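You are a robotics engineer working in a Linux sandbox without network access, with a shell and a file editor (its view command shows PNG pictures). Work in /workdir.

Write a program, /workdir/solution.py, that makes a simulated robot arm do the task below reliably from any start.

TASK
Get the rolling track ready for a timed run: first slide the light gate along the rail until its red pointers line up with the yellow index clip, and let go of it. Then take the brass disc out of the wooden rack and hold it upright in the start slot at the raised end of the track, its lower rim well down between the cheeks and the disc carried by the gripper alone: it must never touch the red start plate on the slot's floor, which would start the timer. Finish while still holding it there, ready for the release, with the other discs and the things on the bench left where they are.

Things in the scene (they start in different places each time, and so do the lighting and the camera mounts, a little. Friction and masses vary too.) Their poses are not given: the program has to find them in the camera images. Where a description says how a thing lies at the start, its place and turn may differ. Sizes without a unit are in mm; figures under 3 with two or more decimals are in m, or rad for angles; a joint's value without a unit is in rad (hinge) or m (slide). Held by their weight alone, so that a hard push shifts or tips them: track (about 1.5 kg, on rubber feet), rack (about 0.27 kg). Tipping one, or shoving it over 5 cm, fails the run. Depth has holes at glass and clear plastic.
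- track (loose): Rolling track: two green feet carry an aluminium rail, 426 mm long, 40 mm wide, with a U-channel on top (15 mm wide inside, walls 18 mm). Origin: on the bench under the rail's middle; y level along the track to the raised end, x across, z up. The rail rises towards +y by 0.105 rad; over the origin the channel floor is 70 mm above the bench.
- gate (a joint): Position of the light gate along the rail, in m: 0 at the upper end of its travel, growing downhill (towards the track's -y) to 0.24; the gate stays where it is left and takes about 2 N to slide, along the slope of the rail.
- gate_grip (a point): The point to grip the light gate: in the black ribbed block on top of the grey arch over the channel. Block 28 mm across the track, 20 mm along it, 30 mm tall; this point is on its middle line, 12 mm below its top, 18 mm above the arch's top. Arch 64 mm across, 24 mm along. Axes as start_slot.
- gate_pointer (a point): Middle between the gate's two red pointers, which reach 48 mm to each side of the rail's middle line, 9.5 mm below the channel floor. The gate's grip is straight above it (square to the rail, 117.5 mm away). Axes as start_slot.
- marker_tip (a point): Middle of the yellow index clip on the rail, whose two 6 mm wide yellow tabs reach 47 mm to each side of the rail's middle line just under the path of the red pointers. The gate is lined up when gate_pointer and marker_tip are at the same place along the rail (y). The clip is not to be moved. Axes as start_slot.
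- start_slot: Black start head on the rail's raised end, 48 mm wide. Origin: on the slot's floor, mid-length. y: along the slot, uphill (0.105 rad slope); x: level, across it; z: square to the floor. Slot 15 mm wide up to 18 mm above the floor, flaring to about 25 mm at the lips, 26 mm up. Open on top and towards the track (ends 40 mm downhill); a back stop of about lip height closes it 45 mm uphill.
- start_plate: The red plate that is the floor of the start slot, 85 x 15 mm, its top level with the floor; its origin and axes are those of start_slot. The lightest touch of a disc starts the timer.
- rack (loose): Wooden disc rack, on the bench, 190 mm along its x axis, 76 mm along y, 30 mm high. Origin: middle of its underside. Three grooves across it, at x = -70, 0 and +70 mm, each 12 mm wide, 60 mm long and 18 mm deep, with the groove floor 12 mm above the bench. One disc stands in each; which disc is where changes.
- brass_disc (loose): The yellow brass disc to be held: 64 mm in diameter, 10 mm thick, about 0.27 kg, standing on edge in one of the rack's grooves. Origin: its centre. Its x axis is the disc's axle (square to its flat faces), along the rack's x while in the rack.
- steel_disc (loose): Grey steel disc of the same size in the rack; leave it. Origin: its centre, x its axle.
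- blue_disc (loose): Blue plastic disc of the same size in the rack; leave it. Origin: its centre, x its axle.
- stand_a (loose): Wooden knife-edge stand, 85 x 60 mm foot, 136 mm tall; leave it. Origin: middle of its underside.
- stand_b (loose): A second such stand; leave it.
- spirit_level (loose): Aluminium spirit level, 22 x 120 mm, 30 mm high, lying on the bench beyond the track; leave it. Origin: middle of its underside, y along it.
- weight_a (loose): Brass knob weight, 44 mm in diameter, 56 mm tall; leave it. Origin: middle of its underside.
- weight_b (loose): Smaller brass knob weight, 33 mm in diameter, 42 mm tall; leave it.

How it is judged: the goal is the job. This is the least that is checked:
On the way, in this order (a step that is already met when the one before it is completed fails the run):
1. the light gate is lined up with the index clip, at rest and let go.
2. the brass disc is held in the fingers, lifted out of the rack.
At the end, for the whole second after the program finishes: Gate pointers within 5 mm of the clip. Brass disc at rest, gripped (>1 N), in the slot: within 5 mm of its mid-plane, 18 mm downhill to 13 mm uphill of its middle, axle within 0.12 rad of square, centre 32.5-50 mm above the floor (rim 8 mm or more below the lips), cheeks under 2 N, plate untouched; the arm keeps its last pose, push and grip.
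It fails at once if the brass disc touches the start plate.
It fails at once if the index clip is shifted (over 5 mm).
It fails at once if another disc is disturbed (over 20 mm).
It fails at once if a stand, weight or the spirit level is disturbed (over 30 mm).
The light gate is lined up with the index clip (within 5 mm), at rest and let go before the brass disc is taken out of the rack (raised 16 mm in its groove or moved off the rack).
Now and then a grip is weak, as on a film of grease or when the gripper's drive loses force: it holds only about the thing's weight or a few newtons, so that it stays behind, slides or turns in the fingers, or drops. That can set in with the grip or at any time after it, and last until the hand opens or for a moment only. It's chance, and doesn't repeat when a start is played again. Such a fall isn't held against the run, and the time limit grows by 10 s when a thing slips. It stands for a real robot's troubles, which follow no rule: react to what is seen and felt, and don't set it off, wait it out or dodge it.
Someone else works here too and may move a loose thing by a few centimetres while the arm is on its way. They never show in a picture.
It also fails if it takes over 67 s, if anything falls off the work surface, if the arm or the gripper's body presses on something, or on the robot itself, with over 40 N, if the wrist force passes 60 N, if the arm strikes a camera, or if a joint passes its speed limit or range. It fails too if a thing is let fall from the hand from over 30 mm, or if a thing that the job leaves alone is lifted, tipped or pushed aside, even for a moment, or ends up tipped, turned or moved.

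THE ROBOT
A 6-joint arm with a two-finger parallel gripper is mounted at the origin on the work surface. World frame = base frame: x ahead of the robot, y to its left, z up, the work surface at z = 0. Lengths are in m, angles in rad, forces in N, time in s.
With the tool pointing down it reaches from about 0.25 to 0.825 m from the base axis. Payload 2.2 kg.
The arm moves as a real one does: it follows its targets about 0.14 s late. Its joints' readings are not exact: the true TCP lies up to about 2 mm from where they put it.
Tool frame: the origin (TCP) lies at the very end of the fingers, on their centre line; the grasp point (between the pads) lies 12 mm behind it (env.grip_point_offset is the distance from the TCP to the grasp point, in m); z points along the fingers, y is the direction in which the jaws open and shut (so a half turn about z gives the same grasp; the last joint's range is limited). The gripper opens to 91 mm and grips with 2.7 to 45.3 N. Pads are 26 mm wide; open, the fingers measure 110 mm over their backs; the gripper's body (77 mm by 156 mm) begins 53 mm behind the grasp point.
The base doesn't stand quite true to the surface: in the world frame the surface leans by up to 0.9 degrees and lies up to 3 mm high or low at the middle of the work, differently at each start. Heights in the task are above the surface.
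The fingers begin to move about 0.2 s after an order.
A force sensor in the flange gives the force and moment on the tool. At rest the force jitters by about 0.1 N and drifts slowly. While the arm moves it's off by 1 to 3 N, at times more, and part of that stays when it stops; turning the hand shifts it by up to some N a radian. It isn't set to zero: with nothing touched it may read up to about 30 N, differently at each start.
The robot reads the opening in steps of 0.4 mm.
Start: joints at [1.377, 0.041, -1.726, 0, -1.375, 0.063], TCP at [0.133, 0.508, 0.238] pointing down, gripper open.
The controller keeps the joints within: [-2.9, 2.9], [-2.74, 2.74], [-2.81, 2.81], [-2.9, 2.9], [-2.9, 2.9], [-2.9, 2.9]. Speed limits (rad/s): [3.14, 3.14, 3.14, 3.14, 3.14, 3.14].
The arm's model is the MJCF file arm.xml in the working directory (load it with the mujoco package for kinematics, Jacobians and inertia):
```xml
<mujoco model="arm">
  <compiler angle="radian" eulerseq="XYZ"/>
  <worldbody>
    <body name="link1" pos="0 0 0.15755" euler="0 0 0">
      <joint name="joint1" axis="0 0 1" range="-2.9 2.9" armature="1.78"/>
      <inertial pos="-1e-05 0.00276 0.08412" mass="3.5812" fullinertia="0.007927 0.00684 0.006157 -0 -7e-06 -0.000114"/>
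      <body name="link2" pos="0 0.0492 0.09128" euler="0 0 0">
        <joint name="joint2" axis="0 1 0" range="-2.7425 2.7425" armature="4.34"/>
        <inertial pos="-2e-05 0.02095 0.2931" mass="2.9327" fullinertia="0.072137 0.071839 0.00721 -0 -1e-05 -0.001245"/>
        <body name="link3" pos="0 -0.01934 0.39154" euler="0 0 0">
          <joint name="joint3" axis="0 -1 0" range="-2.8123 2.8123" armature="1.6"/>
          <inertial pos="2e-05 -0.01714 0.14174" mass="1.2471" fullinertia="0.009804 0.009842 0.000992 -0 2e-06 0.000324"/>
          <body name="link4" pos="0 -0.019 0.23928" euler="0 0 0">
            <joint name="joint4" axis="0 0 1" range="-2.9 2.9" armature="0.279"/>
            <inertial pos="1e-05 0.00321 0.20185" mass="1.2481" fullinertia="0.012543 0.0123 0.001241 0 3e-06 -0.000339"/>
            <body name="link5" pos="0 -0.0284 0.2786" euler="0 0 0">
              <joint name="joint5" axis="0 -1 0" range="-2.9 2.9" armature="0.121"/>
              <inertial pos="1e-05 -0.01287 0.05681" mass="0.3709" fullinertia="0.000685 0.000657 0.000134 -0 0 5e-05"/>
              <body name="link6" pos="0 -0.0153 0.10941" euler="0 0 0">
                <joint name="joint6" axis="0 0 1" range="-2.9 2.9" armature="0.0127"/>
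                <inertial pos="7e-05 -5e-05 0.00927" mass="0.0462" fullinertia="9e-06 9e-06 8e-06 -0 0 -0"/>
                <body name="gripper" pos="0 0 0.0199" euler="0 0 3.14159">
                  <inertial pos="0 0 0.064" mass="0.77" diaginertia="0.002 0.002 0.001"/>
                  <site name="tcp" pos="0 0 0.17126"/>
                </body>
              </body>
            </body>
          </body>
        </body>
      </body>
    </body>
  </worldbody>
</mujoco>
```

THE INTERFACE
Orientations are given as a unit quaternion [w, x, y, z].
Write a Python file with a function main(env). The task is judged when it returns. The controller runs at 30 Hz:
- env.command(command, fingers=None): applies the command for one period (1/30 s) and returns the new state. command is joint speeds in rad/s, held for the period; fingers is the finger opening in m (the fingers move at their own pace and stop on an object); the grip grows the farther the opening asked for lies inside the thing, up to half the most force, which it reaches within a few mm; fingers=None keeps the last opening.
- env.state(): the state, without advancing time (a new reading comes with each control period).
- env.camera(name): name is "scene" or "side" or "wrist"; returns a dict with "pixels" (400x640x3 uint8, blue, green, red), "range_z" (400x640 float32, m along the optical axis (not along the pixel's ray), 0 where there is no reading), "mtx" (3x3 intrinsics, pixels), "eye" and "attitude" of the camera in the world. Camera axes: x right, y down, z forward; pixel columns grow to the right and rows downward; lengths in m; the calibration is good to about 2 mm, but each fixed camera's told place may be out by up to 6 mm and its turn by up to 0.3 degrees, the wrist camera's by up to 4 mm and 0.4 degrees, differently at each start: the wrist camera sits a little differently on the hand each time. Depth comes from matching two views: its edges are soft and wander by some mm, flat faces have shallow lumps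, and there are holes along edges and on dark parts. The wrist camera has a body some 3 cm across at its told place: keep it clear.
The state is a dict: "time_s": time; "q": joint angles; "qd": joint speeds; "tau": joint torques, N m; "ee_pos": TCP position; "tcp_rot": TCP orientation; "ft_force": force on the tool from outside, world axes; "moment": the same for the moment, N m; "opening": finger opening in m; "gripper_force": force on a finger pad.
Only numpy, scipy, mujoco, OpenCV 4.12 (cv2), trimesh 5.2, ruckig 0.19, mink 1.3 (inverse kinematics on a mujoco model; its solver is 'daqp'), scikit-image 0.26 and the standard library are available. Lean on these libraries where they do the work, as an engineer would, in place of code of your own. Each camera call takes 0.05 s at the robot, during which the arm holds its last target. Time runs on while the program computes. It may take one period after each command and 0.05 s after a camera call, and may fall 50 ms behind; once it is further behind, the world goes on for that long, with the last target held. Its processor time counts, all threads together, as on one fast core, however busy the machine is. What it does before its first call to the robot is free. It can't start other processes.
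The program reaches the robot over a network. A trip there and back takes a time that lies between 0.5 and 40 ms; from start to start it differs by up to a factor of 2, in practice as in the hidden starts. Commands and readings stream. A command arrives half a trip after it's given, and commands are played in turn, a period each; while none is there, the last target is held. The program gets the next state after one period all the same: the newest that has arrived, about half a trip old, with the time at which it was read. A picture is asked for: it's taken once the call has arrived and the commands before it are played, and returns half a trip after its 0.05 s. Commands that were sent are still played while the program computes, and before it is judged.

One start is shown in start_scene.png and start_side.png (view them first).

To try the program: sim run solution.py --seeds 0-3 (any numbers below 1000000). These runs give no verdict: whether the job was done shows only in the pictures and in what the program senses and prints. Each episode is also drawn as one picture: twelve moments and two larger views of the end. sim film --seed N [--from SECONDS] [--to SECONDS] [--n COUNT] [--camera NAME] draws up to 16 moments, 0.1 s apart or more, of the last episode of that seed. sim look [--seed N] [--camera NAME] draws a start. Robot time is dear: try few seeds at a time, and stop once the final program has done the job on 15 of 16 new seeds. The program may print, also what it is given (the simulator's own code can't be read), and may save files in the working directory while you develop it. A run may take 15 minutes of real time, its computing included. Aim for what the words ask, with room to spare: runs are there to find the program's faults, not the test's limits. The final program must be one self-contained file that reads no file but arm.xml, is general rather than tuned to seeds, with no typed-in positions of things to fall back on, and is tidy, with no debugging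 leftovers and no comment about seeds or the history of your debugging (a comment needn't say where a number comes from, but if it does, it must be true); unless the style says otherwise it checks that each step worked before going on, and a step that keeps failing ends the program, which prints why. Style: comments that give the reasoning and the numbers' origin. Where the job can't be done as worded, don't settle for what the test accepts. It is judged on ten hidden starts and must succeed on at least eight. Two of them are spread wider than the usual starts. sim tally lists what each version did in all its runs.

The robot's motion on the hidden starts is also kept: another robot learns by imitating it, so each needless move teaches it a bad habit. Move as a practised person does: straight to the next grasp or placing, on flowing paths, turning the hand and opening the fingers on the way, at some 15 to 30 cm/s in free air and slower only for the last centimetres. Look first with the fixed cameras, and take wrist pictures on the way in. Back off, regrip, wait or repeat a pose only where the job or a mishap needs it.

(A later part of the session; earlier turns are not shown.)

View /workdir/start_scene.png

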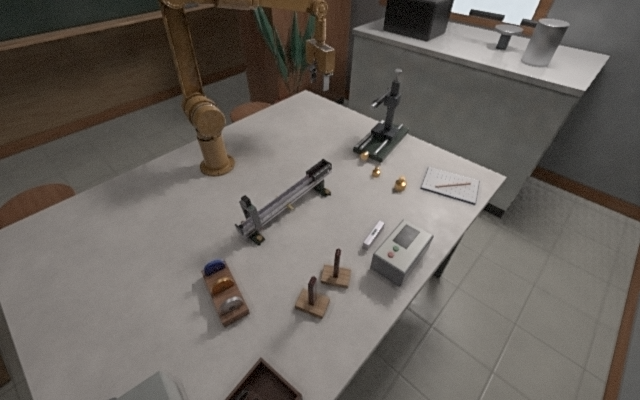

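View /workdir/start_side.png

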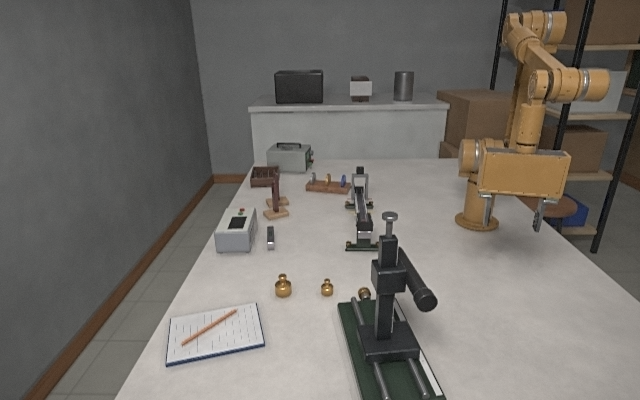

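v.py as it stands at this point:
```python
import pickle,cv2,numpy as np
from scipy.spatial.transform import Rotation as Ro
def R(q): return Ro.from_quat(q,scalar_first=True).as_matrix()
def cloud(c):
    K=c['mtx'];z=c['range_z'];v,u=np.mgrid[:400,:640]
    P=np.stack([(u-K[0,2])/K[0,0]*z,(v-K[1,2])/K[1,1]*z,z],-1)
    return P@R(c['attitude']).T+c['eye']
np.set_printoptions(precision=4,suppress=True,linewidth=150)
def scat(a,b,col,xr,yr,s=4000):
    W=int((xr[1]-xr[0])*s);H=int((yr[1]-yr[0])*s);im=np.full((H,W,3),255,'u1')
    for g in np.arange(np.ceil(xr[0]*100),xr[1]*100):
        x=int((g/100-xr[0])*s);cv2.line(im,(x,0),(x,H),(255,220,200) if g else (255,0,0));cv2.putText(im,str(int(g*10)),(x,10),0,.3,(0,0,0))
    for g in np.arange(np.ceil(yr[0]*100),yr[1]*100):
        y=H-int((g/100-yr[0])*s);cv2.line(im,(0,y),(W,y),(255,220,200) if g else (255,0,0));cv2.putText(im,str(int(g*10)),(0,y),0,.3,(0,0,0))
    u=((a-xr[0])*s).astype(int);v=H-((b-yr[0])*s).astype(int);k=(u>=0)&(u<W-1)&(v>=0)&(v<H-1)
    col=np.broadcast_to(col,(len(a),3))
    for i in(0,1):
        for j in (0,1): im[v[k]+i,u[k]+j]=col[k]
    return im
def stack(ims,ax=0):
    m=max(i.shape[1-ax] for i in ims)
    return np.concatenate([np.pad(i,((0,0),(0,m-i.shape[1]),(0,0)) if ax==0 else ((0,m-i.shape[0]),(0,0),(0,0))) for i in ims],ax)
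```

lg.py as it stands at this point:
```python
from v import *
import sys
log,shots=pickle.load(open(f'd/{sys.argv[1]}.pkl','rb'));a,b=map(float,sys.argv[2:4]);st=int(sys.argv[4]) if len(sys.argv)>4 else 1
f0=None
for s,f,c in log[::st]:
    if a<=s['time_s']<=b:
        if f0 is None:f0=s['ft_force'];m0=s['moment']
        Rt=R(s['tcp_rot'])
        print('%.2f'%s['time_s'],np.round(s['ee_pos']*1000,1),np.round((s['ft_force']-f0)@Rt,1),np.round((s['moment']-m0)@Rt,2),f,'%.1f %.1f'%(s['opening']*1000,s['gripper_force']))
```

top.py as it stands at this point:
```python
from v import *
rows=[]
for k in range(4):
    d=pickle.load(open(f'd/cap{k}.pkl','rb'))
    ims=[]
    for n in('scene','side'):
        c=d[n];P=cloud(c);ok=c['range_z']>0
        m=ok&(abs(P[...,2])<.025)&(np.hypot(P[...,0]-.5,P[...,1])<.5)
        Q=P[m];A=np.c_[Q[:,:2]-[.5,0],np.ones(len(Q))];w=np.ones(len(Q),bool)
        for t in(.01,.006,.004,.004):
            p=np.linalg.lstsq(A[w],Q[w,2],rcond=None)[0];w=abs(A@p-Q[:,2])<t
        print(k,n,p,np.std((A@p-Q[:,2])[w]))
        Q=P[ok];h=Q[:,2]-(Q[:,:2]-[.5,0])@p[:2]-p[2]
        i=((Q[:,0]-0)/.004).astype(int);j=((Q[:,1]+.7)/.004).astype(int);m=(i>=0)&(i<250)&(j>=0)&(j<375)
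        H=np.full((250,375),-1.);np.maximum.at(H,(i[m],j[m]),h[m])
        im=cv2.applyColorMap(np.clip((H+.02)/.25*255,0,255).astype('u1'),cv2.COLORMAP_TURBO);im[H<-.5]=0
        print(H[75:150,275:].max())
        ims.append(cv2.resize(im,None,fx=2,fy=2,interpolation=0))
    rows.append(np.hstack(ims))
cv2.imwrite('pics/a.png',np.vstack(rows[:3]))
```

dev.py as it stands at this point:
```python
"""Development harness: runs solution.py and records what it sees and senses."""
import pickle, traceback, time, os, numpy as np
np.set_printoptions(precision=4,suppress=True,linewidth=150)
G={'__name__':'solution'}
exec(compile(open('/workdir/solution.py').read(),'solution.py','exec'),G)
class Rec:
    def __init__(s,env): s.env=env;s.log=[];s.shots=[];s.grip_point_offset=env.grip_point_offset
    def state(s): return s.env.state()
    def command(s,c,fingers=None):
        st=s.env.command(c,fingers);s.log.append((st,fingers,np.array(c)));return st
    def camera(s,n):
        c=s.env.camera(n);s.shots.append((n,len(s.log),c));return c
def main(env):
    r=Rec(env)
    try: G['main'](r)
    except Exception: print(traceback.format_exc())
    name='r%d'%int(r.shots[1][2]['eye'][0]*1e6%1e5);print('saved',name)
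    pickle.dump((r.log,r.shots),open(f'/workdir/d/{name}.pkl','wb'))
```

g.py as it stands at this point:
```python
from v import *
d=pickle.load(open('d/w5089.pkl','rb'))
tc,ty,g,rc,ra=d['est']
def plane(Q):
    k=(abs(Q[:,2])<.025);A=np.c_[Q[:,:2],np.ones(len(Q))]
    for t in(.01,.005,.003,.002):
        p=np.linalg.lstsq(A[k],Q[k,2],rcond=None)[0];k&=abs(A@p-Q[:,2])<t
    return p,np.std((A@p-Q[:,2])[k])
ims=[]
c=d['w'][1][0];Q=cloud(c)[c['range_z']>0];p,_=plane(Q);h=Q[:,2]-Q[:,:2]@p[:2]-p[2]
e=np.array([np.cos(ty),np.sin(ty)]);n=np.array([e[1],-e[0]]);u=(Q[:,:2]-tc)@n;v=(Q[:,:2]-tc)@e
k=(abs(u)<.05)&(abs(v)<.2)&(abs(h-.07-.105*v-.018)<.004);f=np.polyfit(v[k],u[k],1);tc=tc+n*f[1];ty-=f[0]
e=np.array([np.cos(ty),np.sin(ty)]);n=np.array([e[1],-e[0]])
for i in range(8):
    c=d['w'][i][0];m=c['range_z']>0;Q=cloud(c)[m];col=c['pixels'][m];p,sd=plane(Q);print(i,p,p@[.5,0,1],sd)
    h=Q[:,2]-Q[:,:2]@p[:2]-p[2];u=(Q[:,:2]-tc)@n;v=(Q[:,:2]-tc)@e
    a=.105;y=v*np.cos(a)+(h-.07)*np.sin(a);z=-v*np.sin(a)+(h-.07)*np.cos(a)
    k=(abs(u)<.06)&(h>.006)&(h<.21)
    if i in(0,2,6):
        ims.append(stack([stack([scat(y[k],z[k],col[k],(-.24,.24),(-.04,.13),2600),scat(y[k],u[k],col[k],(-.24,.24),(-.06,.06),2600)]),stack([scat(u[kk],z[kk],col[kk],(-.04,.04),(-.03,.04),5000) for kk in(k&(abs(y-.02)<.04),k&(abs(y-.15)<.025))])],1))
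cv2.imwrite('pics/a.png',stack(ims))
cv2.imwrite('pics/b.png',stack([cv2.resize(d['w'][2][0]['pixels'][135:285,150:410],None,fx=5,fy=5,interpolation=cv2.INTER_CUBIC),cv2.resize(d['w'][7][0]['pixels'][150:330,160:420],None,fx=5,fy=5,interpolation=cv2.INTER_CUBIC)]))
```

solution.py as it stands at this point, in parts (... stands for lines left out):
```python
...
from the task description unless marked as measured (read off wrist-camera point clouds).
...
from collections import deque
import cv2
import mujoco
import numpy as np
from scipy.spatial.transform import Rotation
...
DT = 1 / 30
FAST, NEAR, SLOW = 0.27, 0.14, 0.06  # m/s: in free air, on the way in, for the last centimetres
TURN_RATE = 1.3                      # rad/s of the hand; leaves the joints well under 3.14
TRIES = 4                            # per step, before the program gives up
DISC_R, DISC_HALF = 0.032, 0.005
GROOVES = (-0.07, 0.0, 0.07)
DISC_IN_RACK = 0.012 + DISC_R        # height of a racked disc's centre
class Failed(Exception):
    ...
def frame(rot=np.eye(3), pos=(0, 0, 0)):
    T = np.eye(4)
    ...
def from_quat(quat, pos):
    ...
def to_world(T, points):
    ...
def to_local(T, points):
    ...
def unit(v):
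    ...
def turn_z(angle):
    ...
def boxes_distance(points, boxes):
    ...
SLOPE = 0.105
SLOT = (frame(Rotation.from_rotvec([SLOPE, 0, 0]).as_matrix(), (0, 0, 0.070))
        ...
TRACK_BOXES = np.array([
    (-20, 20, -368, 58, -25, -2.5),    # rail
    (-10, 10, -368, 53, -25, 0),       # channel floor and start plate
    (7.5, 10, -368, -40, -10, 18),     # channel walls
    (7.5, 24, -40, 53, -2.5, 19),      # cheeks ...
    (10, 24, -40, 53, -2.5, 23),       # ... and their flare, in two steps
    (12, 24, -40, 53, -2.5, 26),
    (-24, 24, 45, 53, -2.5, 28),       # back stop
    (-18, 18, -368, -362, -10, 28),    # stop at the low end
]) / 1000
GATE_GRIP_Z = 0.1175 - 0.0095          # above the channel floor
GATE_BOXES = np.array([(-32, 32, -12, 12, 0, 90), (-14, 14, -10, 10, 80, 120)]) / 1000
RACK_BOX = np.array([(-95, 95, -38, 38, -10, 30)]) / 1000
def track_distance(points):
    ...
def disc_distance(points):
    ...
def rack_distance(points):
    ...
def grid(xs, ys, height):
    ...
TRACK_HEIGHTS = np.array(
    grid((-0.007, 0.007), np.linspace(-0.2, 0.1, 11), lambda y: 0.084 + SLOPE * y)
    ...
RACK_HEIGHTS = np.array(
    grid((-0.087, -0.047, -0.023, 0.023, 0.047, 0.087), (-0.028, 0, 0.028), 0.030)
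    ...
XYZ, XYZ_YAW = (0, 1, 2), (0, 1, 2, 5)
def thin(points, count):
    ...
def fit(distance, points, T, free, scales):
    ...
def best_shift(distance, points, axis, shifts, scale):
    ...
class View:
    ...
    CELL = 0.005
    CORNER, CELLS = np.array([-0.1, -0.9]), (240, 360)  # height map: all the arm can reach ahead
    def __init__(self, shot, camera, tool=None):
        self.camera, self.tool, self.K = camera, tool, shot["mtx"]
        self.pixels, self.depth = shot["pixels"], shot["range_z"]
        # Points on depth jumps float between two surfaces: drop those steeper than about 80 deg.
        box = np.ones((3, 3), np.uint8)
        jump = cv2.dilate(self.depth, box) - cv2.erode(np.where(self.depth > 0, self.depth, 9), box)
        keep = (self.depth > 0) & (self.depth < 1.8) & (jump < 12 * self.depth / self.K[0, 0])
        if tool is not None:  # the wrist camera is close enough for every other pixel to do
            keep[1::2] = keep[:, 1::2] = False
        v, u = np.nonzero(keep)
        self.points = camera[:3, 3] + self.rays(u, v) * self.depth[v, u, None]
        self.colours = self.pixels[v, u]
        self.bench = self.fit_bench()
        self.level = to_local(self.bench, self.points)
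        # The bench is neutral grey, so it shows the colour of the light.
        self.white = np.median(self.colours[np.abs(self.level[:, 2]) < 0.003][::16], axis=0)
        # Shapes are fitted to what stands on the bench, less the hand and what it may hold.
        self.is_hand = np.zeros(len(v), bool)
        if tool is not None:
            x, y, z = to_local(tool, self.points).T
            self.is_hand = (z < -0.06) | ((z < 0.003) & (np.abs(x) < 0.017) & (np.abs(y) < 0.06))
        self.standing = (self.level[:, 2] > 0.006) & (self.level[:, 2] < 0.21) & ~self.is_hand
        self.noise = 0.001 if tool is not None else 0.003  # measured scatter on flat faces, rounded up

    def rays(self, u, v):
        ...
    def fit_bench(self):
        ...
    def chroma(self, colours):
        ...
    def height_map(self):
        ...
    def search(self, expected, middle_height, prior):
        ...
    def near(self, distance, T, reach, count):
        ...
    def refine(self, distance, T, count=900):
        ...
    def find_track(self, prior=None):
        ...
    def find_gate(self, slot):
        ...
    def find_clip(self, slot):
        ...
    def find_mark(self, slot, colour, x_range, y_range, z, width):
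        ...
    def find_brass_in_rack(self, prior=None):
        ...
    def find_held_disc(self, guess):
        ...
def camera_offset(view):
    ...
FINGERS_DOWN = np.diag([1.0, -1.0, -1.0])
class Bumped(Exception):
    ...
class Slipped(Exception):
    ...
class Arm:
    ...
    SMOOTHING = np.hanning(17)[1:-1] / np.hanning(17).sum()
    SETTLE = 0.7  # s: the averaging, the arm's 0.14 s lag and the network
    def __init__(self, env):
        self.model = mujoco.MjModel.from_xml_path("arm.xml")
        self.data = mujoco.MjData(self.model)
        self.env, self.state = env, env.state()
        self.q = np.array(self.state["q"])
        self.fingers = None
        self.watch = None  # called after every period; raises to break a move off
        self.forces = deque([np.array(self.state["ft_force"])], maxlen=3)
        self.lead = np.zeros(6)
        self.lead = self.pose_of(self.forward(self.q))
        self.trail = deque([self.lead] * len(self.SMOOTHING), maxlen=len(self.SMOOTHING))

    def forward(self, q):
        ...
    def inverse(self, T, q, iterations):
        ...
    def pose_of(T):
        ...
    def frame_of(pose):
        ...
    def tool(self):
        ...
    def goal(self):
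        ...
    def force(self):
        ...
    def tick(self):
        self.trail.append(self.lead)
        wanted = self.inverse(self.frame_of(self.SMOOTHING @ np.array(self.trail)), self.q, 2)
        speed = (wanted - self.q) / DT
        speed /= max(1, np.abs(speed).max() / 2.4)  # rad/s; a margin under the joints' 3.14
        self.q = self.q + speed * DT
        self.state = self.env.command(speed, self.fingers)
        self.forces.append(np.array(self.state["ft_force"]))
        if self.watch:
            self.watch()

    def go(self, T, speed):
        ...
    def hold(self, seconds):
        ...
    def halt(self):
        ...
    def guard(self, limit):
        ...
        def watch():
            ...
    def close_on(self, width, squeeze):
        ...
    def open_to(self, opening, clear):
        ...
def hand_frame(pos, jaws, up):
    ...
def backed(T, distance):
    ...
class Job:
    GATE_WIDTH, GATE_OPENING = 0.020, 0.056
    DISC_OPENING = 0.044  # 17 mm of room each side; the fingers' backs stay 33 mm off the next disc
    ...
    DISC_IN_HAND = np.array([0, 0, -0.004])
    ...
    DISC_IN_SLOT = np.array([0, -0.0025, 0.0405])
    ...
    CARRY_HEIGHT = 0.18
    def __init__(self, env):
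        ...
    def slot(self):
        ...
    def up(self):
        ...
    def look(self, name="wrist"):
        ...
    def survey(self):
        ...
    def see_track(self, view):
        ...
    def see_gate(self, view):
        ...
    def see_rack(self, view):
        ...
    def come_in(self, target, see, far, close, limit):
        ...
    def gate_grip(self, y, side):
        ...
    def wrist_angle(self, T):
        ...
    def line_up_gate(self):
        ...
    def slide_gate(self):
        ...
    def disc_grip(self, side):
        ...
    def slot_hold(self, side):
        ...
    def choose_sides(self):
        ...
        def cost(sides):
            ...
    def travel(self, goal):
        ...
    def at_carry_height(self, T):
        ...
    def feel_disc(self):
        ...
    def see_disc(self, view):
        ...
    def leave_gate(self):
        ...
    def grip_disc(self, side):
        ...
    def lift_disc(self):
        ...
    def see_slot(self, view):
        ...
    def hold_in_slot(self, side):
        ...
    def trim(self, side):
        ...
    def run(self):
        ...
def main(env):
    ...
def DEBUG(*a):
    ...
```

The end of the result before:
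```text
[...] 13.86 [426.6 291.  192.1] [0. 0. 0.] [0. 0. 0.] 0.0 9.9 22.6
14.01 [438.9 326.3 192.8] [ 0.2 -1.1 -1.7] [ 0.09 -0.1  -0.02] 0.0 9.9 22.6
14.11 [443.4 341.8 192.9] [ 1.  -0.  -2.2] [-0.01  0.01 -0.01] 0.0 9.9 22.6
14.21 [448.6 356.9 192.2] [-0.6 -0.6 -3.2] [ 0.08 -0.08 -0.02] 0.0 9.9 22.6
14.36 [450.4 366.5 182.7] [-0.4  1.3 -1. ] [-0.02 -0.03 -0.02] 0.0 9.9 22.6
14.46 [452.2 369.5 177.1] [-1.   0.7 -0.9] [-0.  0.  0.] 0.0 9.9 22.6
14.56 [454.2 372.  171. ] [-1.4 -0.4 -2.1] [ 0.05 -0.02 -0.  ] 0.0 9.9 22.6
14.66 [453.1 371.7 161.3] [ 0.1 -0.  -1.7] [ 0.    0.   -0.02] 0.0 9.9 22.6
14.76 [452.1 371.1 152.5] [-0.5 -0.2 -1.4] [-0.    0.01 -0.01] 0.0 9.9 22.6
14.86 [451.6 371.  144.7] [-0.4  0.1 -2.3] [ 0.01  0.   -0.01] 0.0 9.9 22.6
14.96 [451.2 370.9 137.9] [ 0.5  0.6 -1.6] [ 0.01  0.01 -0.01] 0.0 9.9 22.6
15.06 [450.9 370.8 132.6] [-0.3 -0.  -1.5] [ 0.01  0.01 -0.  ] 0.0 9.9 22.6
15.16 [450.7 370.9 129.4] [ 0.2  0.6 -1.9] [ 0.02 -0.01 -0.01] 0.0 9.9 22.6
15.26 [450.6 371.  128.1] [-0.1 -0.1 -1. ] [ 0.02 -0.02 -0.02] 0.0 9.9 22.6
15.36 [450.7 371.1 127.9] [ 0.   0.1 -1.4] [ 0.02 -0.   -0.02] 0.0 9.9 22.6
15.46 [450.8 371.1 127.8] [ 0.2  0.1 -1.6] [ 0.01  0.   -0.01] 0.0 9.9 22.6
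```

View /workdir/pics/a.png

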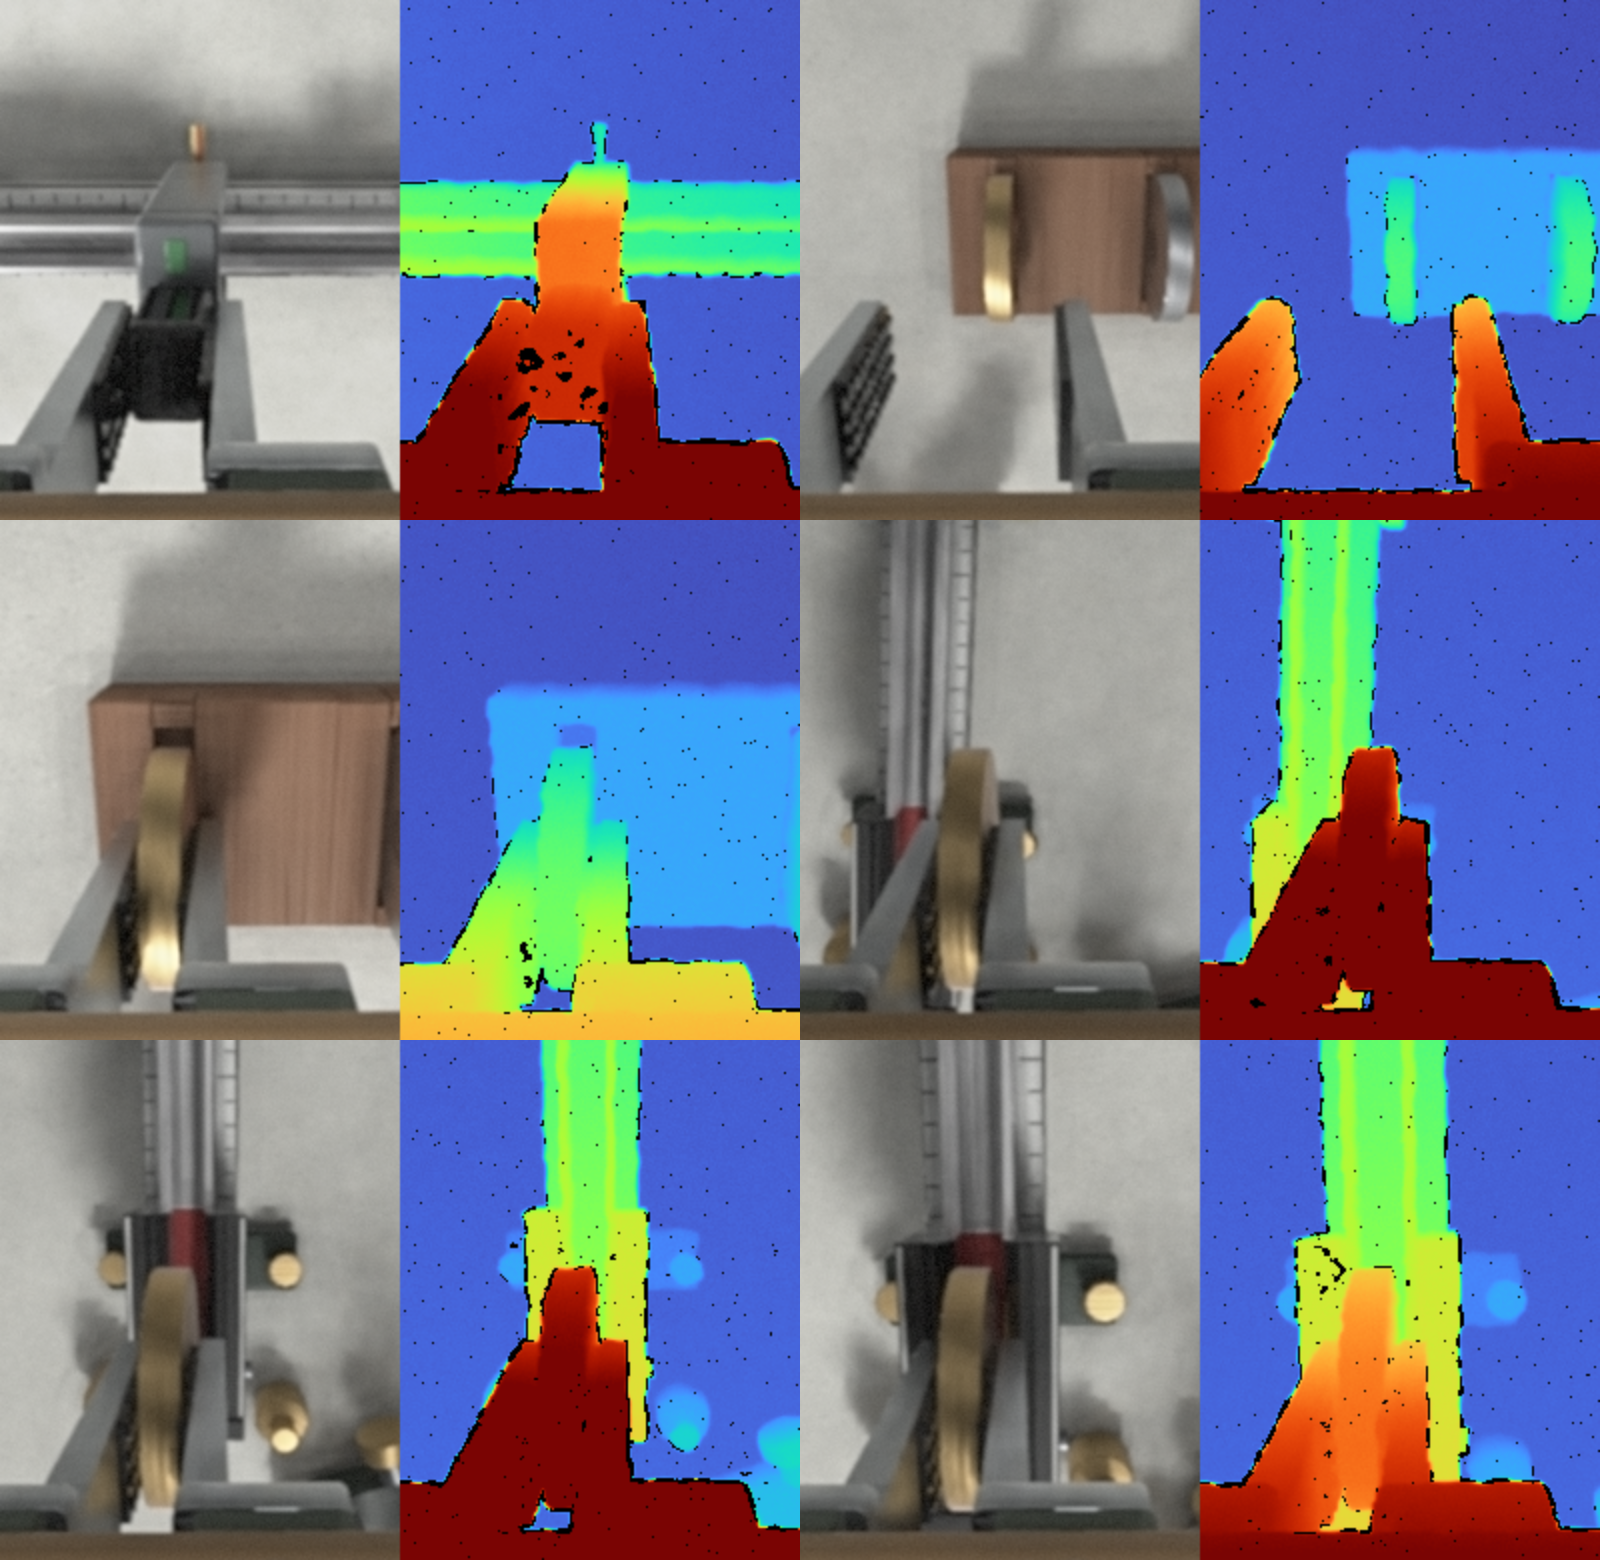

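```bash
cd /workdir; cat > tr.py <<'E'
from v import *
import sys
log,shots=pickle.load(open(f'd/{sys.argv[1]}.pkl','rb'))
t=np.array([s['time_s'] for s,_,_ in log]);q=np.array([s['q'] for s,_,_ in log]);c=np.array([c for _,_,c in log]);qc=q[0]+np.cumsum(c,0)/30
qd=np.stack([np.interp(t-.125,t,qc[:,j]) for j in range(6)],1);e=(q-qd)*1000
im=np.full((1500,1700,3),255,'u1')
for j in range(6):
    y0=125+250*j;cv2.line(im,(0,y0),(1700,y0),(0,0,0))
    for k in(-5,5):cv2.line(im,(0,y0+k*12),(1700,y0+k*12),(220,220,220))
    cv2.polylines(im,[np.c_[t*100,y0-e[:,j]*12].astype('i4')],0,(0,0,255),2);cv2.polylines(im,[np.c_[t*100,y0-c[:,j]*200].astype('i4')],0,(255,0,0))
for k in range(17):cv2.putText(im,str(k),(k*100,15),0,.5,0)
cv2.imwrite('pics/a.png',im)
for i in np.nonzero((t>float(sys.argv[2]))&(t<float(sys.argv[3])))[0]: print('%.2f'%t[i],np.round((qc[i]-qc[i0 if 'i0' in dir() else (i0:=i)])*1000,1),np.round((q[i]-qc[i0])*1000,1),np.round(log[i][0]['tau'][[1,2,4]],1))
E
python tr.py r37723 9.9 10.8
cat > t2.py <<'E'
from v import *
import solution as S,sys
S.DEBUG=lambda *a:None
def views(name):
    log,shots=pickle.load(open(f'd/{name}.pkl','rb'));s=log[0][0];c=shots[0][2]
    tool=S.from_quat(s['tcp_rot'],s['ee_pos']);cam=S.from_quat(c['attitude'],c['eye'])
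    mount=np.linalg.inv(tool)@cam;off=S.camera_offset(S.View(c,cam,tool));out=[]
    for n,i,c in shots[1:]:
        cam=S.from_quat(c['attitude'],c['eye'])
        if n=='wrist': tool=cam@np.linalg.inv(mount);out.append(S.View(c,tool@S.frame(pos=-off)@mount,tool))
        else: out.append(S.View(c,cam))
    return out
yaw=lambda T:round(np.arctan2(T[1,0],T[0,0]),4)
if __name__=='__main__':
  ims=[]
  for name in('r37723','r51005'):
    V=views(name);T=V[0].find_track();T=V[2].find_track(T)
    for v in V[-3:]:
        T1=v.find_track(T);T2=T1
        o=[]
        for k in range(4): T2=v.refine(S.track_distance,T2);o+=[yaw(T2),(T2@S.SLOT)[:3,3]*1000]
        print(yaw(T1),(T1@S.SLOT)[:3,3]*1000,*o[::1])
        p=S.to_local(T2@S.SLOT,v.points[v.standing]);col=v.colours[v.standing]//2
        if name=='r37723':
          im=[scat(p[k,0],p[k,2],col[k],(-.035,.035),(-.03,.04),6000) for k in(abs(p[:,1]+.12)<.02,abs(p[:,1]+.065)<.02,abs(p[:,1]+.025)<.012,abs(p[:,1]-.015)<.025)]
          ims.append(stack(im,1))
  cv2.imwrite('pics/b.png',stack(ims))
E
python t2.py
```

View /workdir/pics/a.png

View /workdir/pics/b.png

```text
9.91 [0. 0. 0. 0. 0. 0.] [ 0.  -0.7  0.9 -0.2  0.1  0. ] [-8.8  5.6  1.4]
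9.94 [ 0. -0.  0. -0.  0. -0.] [ 0.  -0.7  0.8  0.1  0.2  0. ] [-8.4  4.7  1.4]
9.97 [ 0.  0.  0.  0.  0. -0.] [ 0.1 -0.8  0.8  0.1  0.2  0. ] [-8.4  4.7  1.4]
10.01 [-0. -0.  0. -0. -0.  0.] [ 0.1 -0.8  0.8  0.1  0.2  0. ] [-8.4  4.7  1.4]
10.04 [-0.  -0.1  0.  -0.  -0.2  0. ] [ 0.1 -0.8  0.8  0.1  0.2  0. ] [-8.4  4.7  1.4]
10.07 [-0.  -0.4  0.1 -0.  -0.5  0. ] [ 0.1 -0.8  0.8  0.1  0.2  0. ] [-8.4  4.7  1.4]
10.11 [-0.  -0.9  0.3 -0.  -1.3  0. ] [ 0.1 -0.8  0.8  0.1  0.2  0. ] [-8.8  4.8  1.3]
10.14 [-0.1 -1.9  0.6 -0.  -2.5  0. ] [ 0.1 -0.8  0.8  0.1  0.2  0. ] [-9.7  4.9  1.2]
10.18 [-0.1 -3.3  1.1 -0.1 -4.4  0. ] [ 0.1 -0.8  0.8  0.1  0.2  0. ] [-11.4   5.2   1. ]
10.21 [-0.2 -5.2  1.8 -0.1 -7.   0.1] [ 0.1 -0.8  0.8  0.1  0.2  0. ] [-14.2   5.6   0.6]
10.24 [ -0.2  -7.8   2.7  -0.2 -10.5   0.1] [ 0.1 -0.8  0.8  0.1  0.2  0. ] [-18.3   6.3  -0.1]
10.28 [ -0.3 -11.    3.9  -0.3 -14.9   0.2] [ 0.1 -0.8  0.8  0.1  0.2  0. ] [-24.1   7.2  -1.1]
10.31 [ -0.4 -14.8   5.4  -0.4 -20.2   0.2] [ 0.1 -0.9  0.8  0.1  0.1  0. ] [-29.3   8.5  -2.1]
10.34 [ -0.6 -19.2   7.1  -0.5 -26.3   0.3] [ 0.1 -1.6  0.6  0.1 -3.1  0. ] [-32.3  10.2  -1.8]
10.38 [ -0.7 -24.    9.1  -0.6 -33.1   0.3] [ 0.  -3.6  0.7  0.2 -8.   0. ] [-32.8  12.4  -1.6]
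10.41 [ -0.9 -29.2  11.3  -0.7 -40.6   0.4] [  0.1  -6.7   0.7   0.2 -12.6   0. ] [-32.3  15.1  -2. ]
10.44 [ -1.1 -34.7  13.8  -0.8 -48.5   0.5] [  0.1 -10.8   0.7   0.2 -18.2   0. ] [-31.4  18.2  -2.1]
10.47 [ -1.3 -40.3  16.4  -1.  -56.7   0.6] [  0.1 -15.7   0.8   0.2 -25.    0. ] [-30.6  20.8  -2. ]
10.56 [ -1.5 -46.   19.3  -1.1 -65.3   0.6] [  0.  -29.4   5.3   0.1 -43.4   0. ] [-23.8  19.8  -1.3]
10.59 [ -1.6 -51.8  22.3  -1.2 -74.1   0.7] [  0.  -34.    8.1   0.1 -48.4   0. ] [-25.3  19.3  -1.6]
10.62 [ -1.8 -57.8  25.6  -1.4 -83.4   0.8] [  0.1 -38.2  11.    0.1 -53.6   0. ] [-28.1  19.6  -1.8]
10.66 [ -2.1 -64.   29.3  -1.5 -93.3   0.9] [  0.  -42.6  13.9   0.1 -60.2   0. ] [-29.6  20.1  -1.8]
10.69 [  -2.3  -70.6   33.3   -1.6 -103.9    1. ] [  0.1 -47.5  17.1   0.1 -67.9   0. ] [-30.1  20.5  -1.7]
10.72 [  -2.5  -77.4   37.8   -1.8 -115.3    1.1] [  0.  -52.8  20.5   0.1 -76.4   0. ] [-30.1  20.8  -1.7]
10.76 [  -2.8  -84.7   42.9   -1.9 -127.7    1.2] [  0.1 -58.7  24.3   0.1 -85.6   0. ] [-29.9  20.9  -1.7]
10.79 [  -3.   -92.3   48.7   -2.1 -141.     1.3] [  0.1 -65.   28.5   0.1 -95.5   0. ] [-29.7  20.9  -1.8]
-0.1865 [531.3541 339.7194  94.8844] -0.1867 [531.3873 339.6161  94.8713] -0.1867 [531.3876 339.6161  94.8714] -0.1867 [531.3876 339.6161  94.8714] -0.1867 [531.3876 339.6161  94.8714]
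-0.1967 [531.4285 338.4295  94.2608] -0.1966 [531.4125 338.2881  94.2429] -0.1967 [531.4249 338.1696  94.2286] -0.1964 [531.4389 338.135   94.2216] -0.1954 [531.439  338.1098  94.2137]
-0.1955 [532.2446 338.3425  94.327 ] -0.1963 [532.3822 338.3586  94.3379] -0.1962 [532.3869 338.3587  94.3388] -0.1961 [532.3877 338.3587  94.339 ] -0.1961 [532.3881 338.359   94.339 ]
0.1832 [448.7192 377.3631  90.97  ] 0.1827 [448.7617 377.5924  90.9761] 0.1827 [448.7616 377.5929  90.9762] 0.1827 [448.7616 377.5929  90.9762] 0.1827 [448.7616 377.5929  90.9762]
0.1767 [448.5887 377.6088  90.4153] 0.1768 [448.6601 377.1436  90.36  ] 0.1767 [448.9646 375.5155  90.1627] 0.1767 [448.971  375.5121  90.163 ] 0.1767 [448.971  375.5121  90.163 ]
0.1847 [449.052  377.2884  90.2049] 0.1846 [449.0526 377.3449  90.212 ] 0.1846 [449.0526 377.345   90.212 ] 0.1846 [449.0526 377.345   90.212 ] 0.1846 [449.0526 377.345   90.212 ]
```

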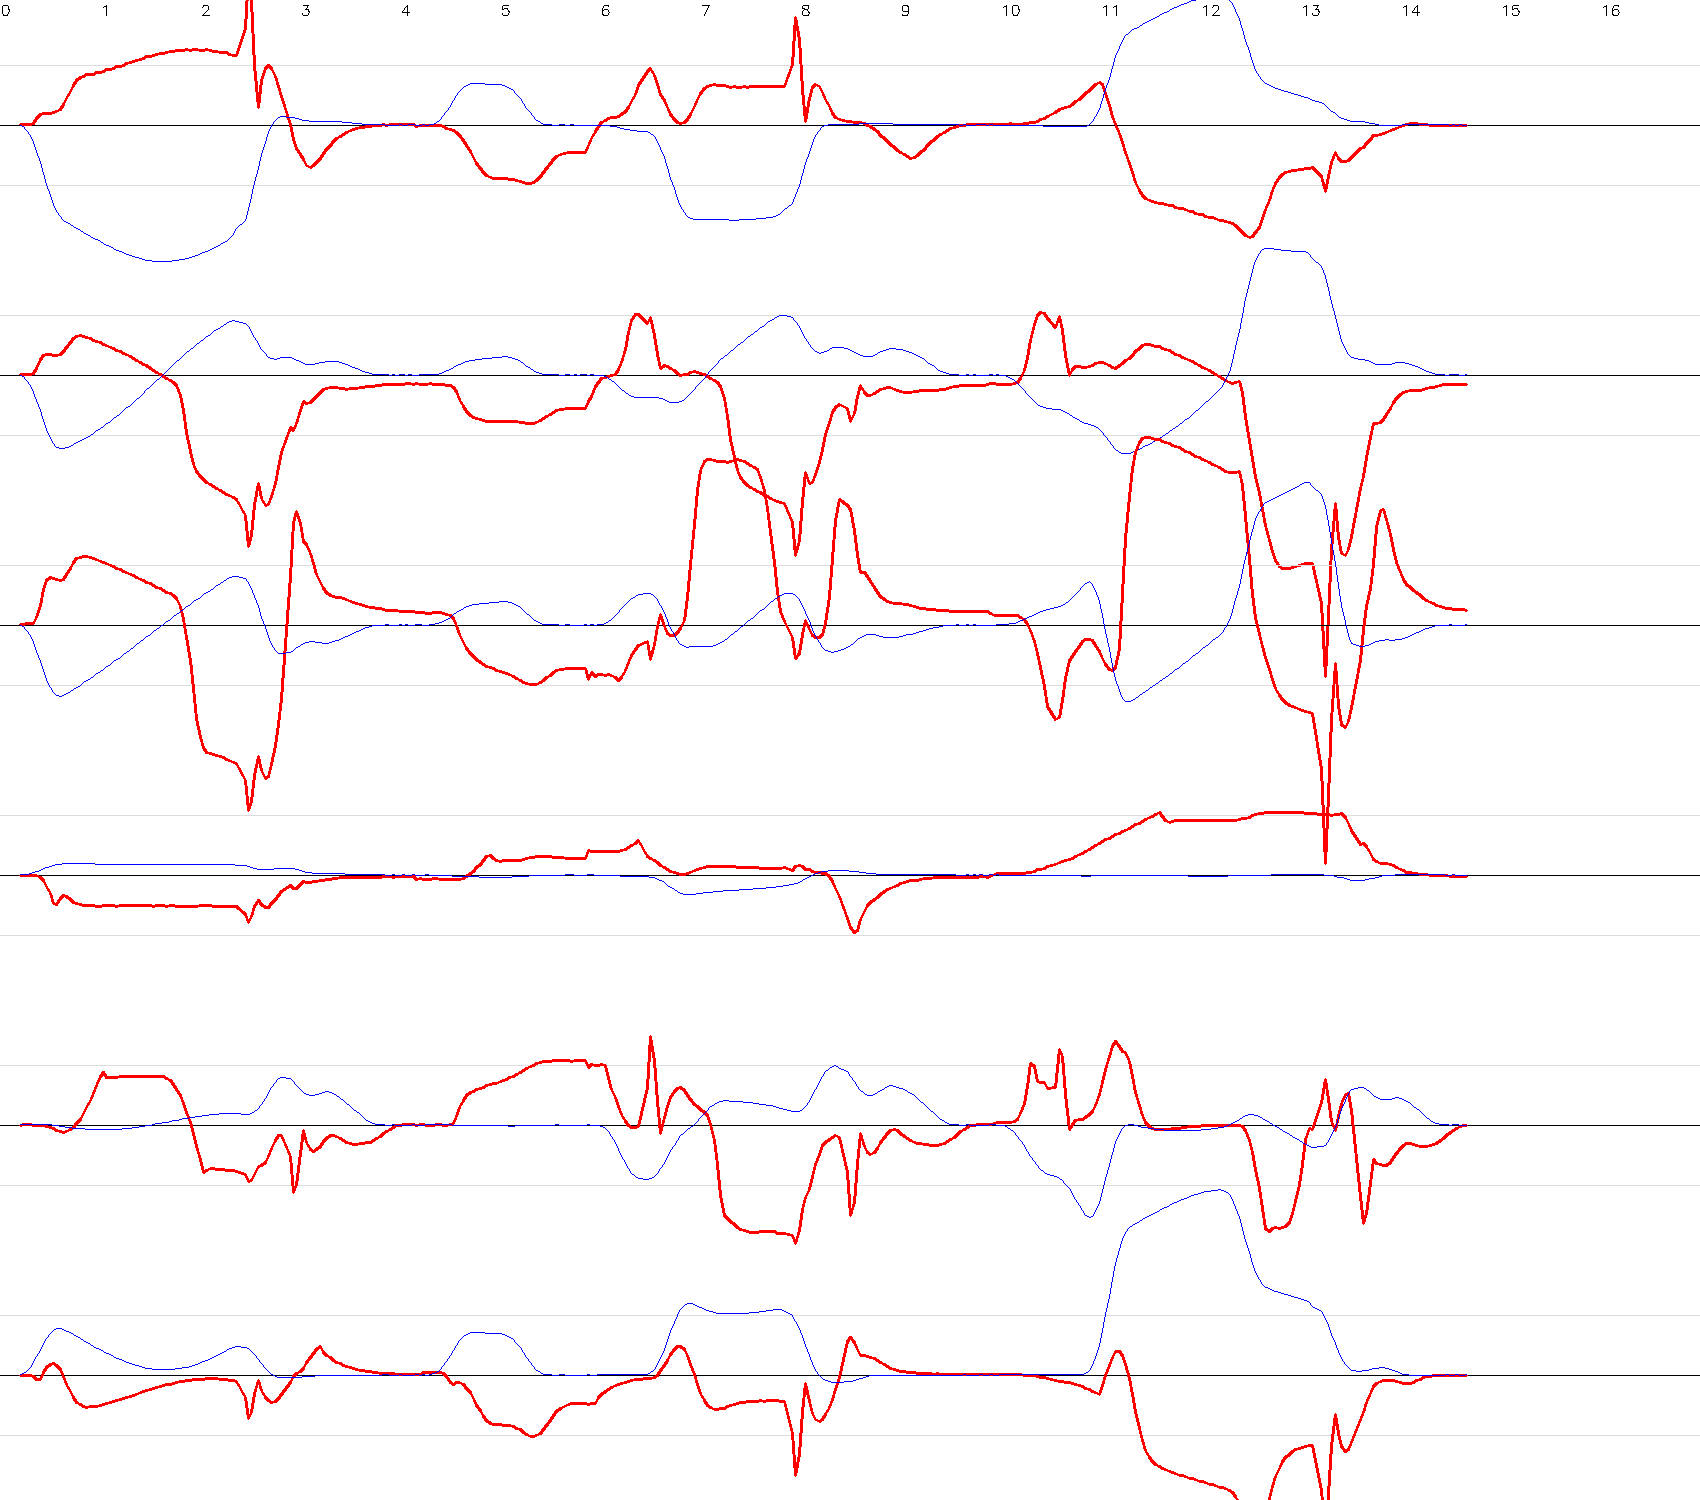

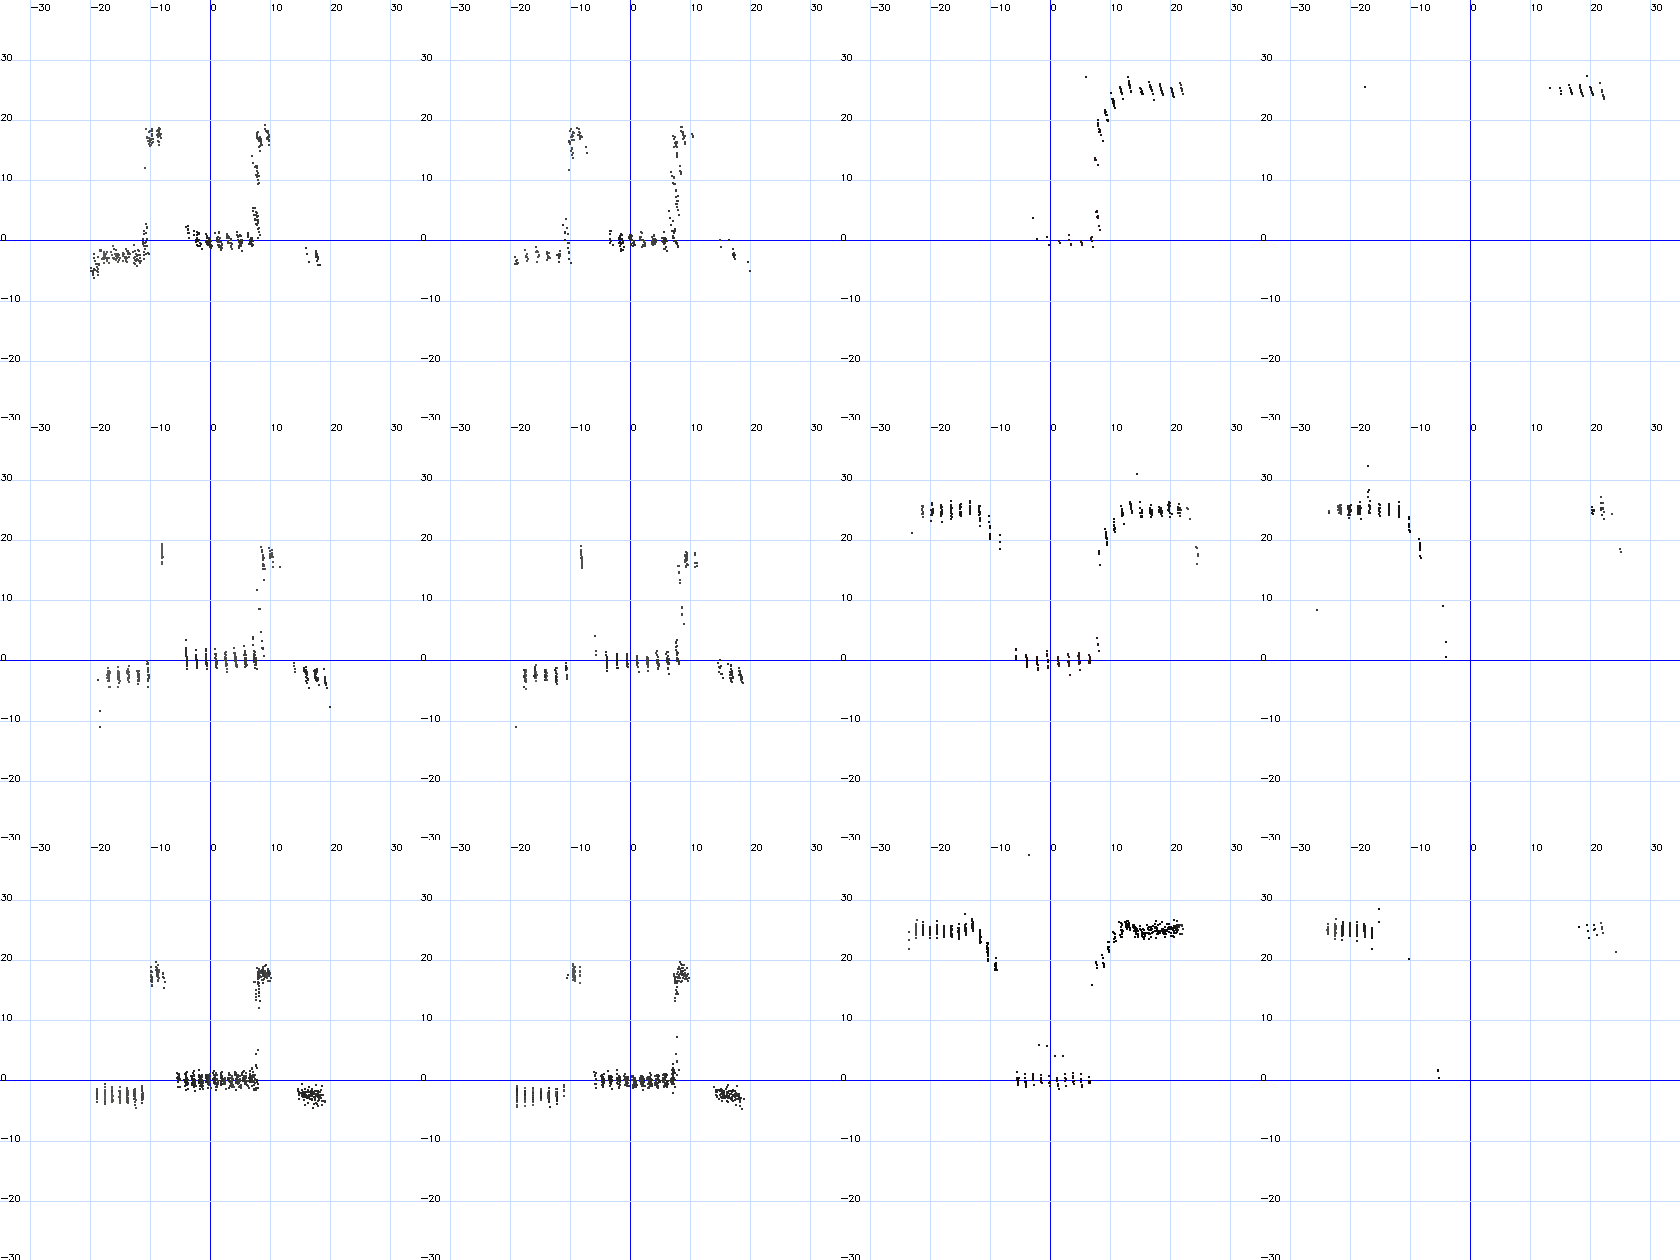

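```bash
cd /workdir; python - <<'E'
s=open('solution.py').read()
s=s.replace('''        if tool is not None:  # the wrist camera is close enough for every other pixel to do
            keep[1::2] = keep[:, 1::2] = False
        v, u = np.nonzero(keep)
''','''        v, u = np.nonzero(keep)
        if tool is not None:  # close up a third will do; taken slantwise, so no column is left out
            third = (u + v) % 3 == 0
            v, u = v[third], u[third]
''').replace("jump < 12 *","jump < 18 *").replace("about 80 deg","about 84 deg").replace("count=900","count=1500")
s=s.replace('''        speed = (wanted - self.q) / DT''','''        self.plan = wanted
        speed = (wanted + self.preload - self.q) / DT''').replace("        self.fingers = None\n","        self.fingers = None\n        self.preload = np.zeros(6)\n")
open('solution.py','w').write(s)
E
OMP_NUM_THREADS=1 python t2.py
cat > ex1.py <<'E'
exec(open('/workdir/dev.py').read())
globals().update({k:v for k,v in G.items() if k not in('main','__name__')})
G['DEBUG']=lambda *a:None
class J(Job):
    def slide_gate(s):
        a=s.arm;a.open_to(.022,.0215);a.hold(.3);o=[]
        for w in np.arange(.0206,.0191,-.0002):
            a.fingers=w;a.hold(.4);o.append((round(w*1000,1),round(a.state['opening']*1000,1),round(a.state['gripper_force'],1)))
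        print(np.array(o).tolist());super().slide_gate()
    def grip_disc(s,side):
        a=s.arm;a.fingers=.044;T=backed(s.disc_grip(side),.05)
        a.go(backed(T,.06),FAST)
        for pre,v in((0,.09),(0,.04),(.002,.09),(.002,.05),(.004,.09),(.004,.05)):
            a.go(T,.1);a.hold(.4)
            a.preload=pre*np.tanh((a.inverse(backed(T,.02),a.q,3)-a.q)/.003);p0=None
            P=[];a.watch=lambda:P.append(to_local(T,a.state['ee_pos']));a.hold(.65);n=len(P)
            a.go(backed(T,.02),v);a.go(backed(T,.05),NEAR);a.hold(.2);a.preload=np.zeros(6);a.watch=None
            P=np.array(P)*1000;d=P-P[n-1];k=d[:,2]>-19;k[:n]=False
            print(pre,v,'at grip',P[n-1].round(1),'dev',np.abs(d[k,:2]).max(0).round(1))
        super().grip_disc(side)
    def run(s):
        super().run();a=s.arm;T=a.goal;res=[]
        for sg in(1,-1):
            a.hold(.3);f0=a.force;x=s.slot[:3,0]
            for k in range(1,60):
                a.go(frame(pos=sg*x*k*.0001)@T,.003);a.hold(.034)
                if abs((a.force-f0)@x)>2:break
            a.hold(.2);v=s.look();s.see_track(v);e=to_local(s.slot,to_world(v.tool,s.held))
            print('touch',sg,'cmd',k*.1,'seen',e*1000,'F',(a.force-f0)@x);a.go(T,.02);a.hold(.6)
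G['Job']=J
E
sim run ex1.py --seeds 1-2
```

```text
-0.1891 [531.7005 339.6521  94.9312] -0.1889 [531.648  339.5391  94.8994] -0.1896 [531.7805 339.5501  94.9266] -0.1889 [531.686  339.5519  94.8879] -0.1886 [531.6301 339.5488  94.8951]
-0.189 [532.062  339.3665  94.3958] -0.189 [532.0545 339.369   94.3954] -0.189 [532.0541 339.3692  94.3954] -0.1889 [532.0541 339.3692  94.3954] -0.1889 [532.0541 339.3692  94.3954]
-0.1912 [532.0347 338.8591  94.3888] -0.1914 [532.0636 338.8587  94.3904] -0.1914 [532.0645 338.8585  94.3904] -0.1914 [532.0645 338.8585  94.3904] -0.1914 [532.0645 338.8585  94.3904]
0.184 [448.6516 377.2555  90.9863] 0.1843 [448.5945 377.0793  90.9752] 0.1843 [448.5945 377.0793  90.9752] 0.1843 [448.5945 377.0793  90.9752] 0.1843 [448.5945 377.0793  90.9752]
0.1833 [449.0724 377.1689  90.3682] 0.1834 [449.0678 377.1734  90.3692] 0.1834 [449.0677 377.1735  90.3692] 0.1834 [449.0677 377.1735  90.3692] 0.1834 [449.0677 377.1735  90.3692]
0.1802 [449.5564 376.5589  90.1481] 0.1802 [449.5553 376.5584  90.1481] 0.1802 [449.5553 376.5584  90.1481] 0.1802 [449.5553 376.5584  90.1481] 0.1802 [449.5553 376.5584  90.1481]
seed 1: ran (48.56 s, 0.05 s of it while the program computed)
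  peaks (forces smoothed over 0.04 s; joint_speed as a share of its limit): {'wrist_N': 25.31, 'joint_speed': 0.22}
  printed:
    [[20.6, 20.6, 0.0], [20.4, 20.2, 0.0], [20.2, 20.2, 0.1], [20.0, 19.8, 2.0], [19.8, 19.8, 8.0], [19.6, 19.8, 14.8], [19.4, 19.8, 21.9], [19.2, 19.8, 22.6]]
    The gate resists; letting go.
    The gate is not at the clip yet; trying again.
    [[20.6, 20.6, 0.4], [20.4, 20.2, 1.1], [20.2, 20.2, 1.1], [20.0, 20.2, 2.3], [19.8, 19.8, 8.2], [19.6, 19.8, 14.9], [19.4, 19.8, 22.0], [19.2, 19.8, 22.6]]
    0 0.09 at grip [ 0.4 -0.6 -1. ] dev [3.1 3.4]
    0 0.04 at grip [ 0.8 -0.1 -1. ] dev [3.  2.6]
    0.002 0.09 at grip [ 0.7 -0.4 -2. ] dev [1.7 1.7]
    0.002 0.05 at grip [ 0.4 -0.7 -2. ] dev [1.4 1.4]
    0.004 0.09 at grip [ 0.5 -0.5 -2.7] dev [0.8 0.8]
    0.004 0.05 at grip [ 0.6 -0.4 -2.7] dev [1. 1.]
    touch 1 cmd 3.3000000000000003 seen [ 2.8769 -1.2136 41.1252] F -3.014047484565557
    touch -1 cmd 3.5 seen [-2.4419 -1.88   41.6189] F 3.0360952618946673
    Done: the gate is at the clip and the brass disc is held in the start slot.
    saved r51005
seed 2: ran (30.21 s, 0.05 s of it while the program computed)
  peaks (forces smoothed over 0.04 s; joint_speed as a share of its limit): {'wrist_N': 14.66, 'joint_speed': 0.48}
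  printed:
    [[20.6, 20.6, 0.0], [20.4, 20.2, 0.0], [20.2, 20.2, 0.0], [20.0, 19.8, 1.1], [19.8, 19.8, 7.6], [19.6, 19.8, 14.8], [19.4, 19.8, 22.1], [19.2, 19.8, 22.6]]
    0 0.09 at grip [-0.4  0.6 -0.9] dev [1.6 4.7]
    0 0.04 at grip [-0.2  0.6 -0.8] dev [1.2 4. ]
    0.002 0.09 at grip [-1.   0.7 -1.9] dev [0.9 2.7]
    0.002 0.05 at grip [-0.4  0.9 -1.9] dev [0.7 2.3]
    0.004 0.09 at grip [-0.5  0.6 -2.3] dev [0.2 1.3]
    0.004 0.05 at grip [-1.1  0.4 -2.3] dev [0.4 1.7]
    Traceback (most recent call last):
      File "<string>", line 15, in main
      File "solution.py", line 820, in main
        Job(env).run()
        ~~~~~~~~~~~~^^
      File "/workdir/ex1.py", line 22, in run
        super().run();a=s.arm;T=a.goal;res=[]
        ~~~~~~~~~~~^^
      File "solution.py", line 814, in run
        self.lift_disc()
        ~~~~~~~~~~~~~~^^
      File "solution.py", line 772, in lift_disc
        self.see_disc(self.look())
        ~~~~~~~~~~~~~^^^^^^^^^^^^^
      File "solution.py", line 743, in see_disc
        raise Slipped
    solution.Slipped
    
    saved r53947
seed 1 drawn, picture: /workdir/pics/film_13_1.png
seed 2 drawn, picture: /workdir/pics/film_13_2.png
2 run
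```

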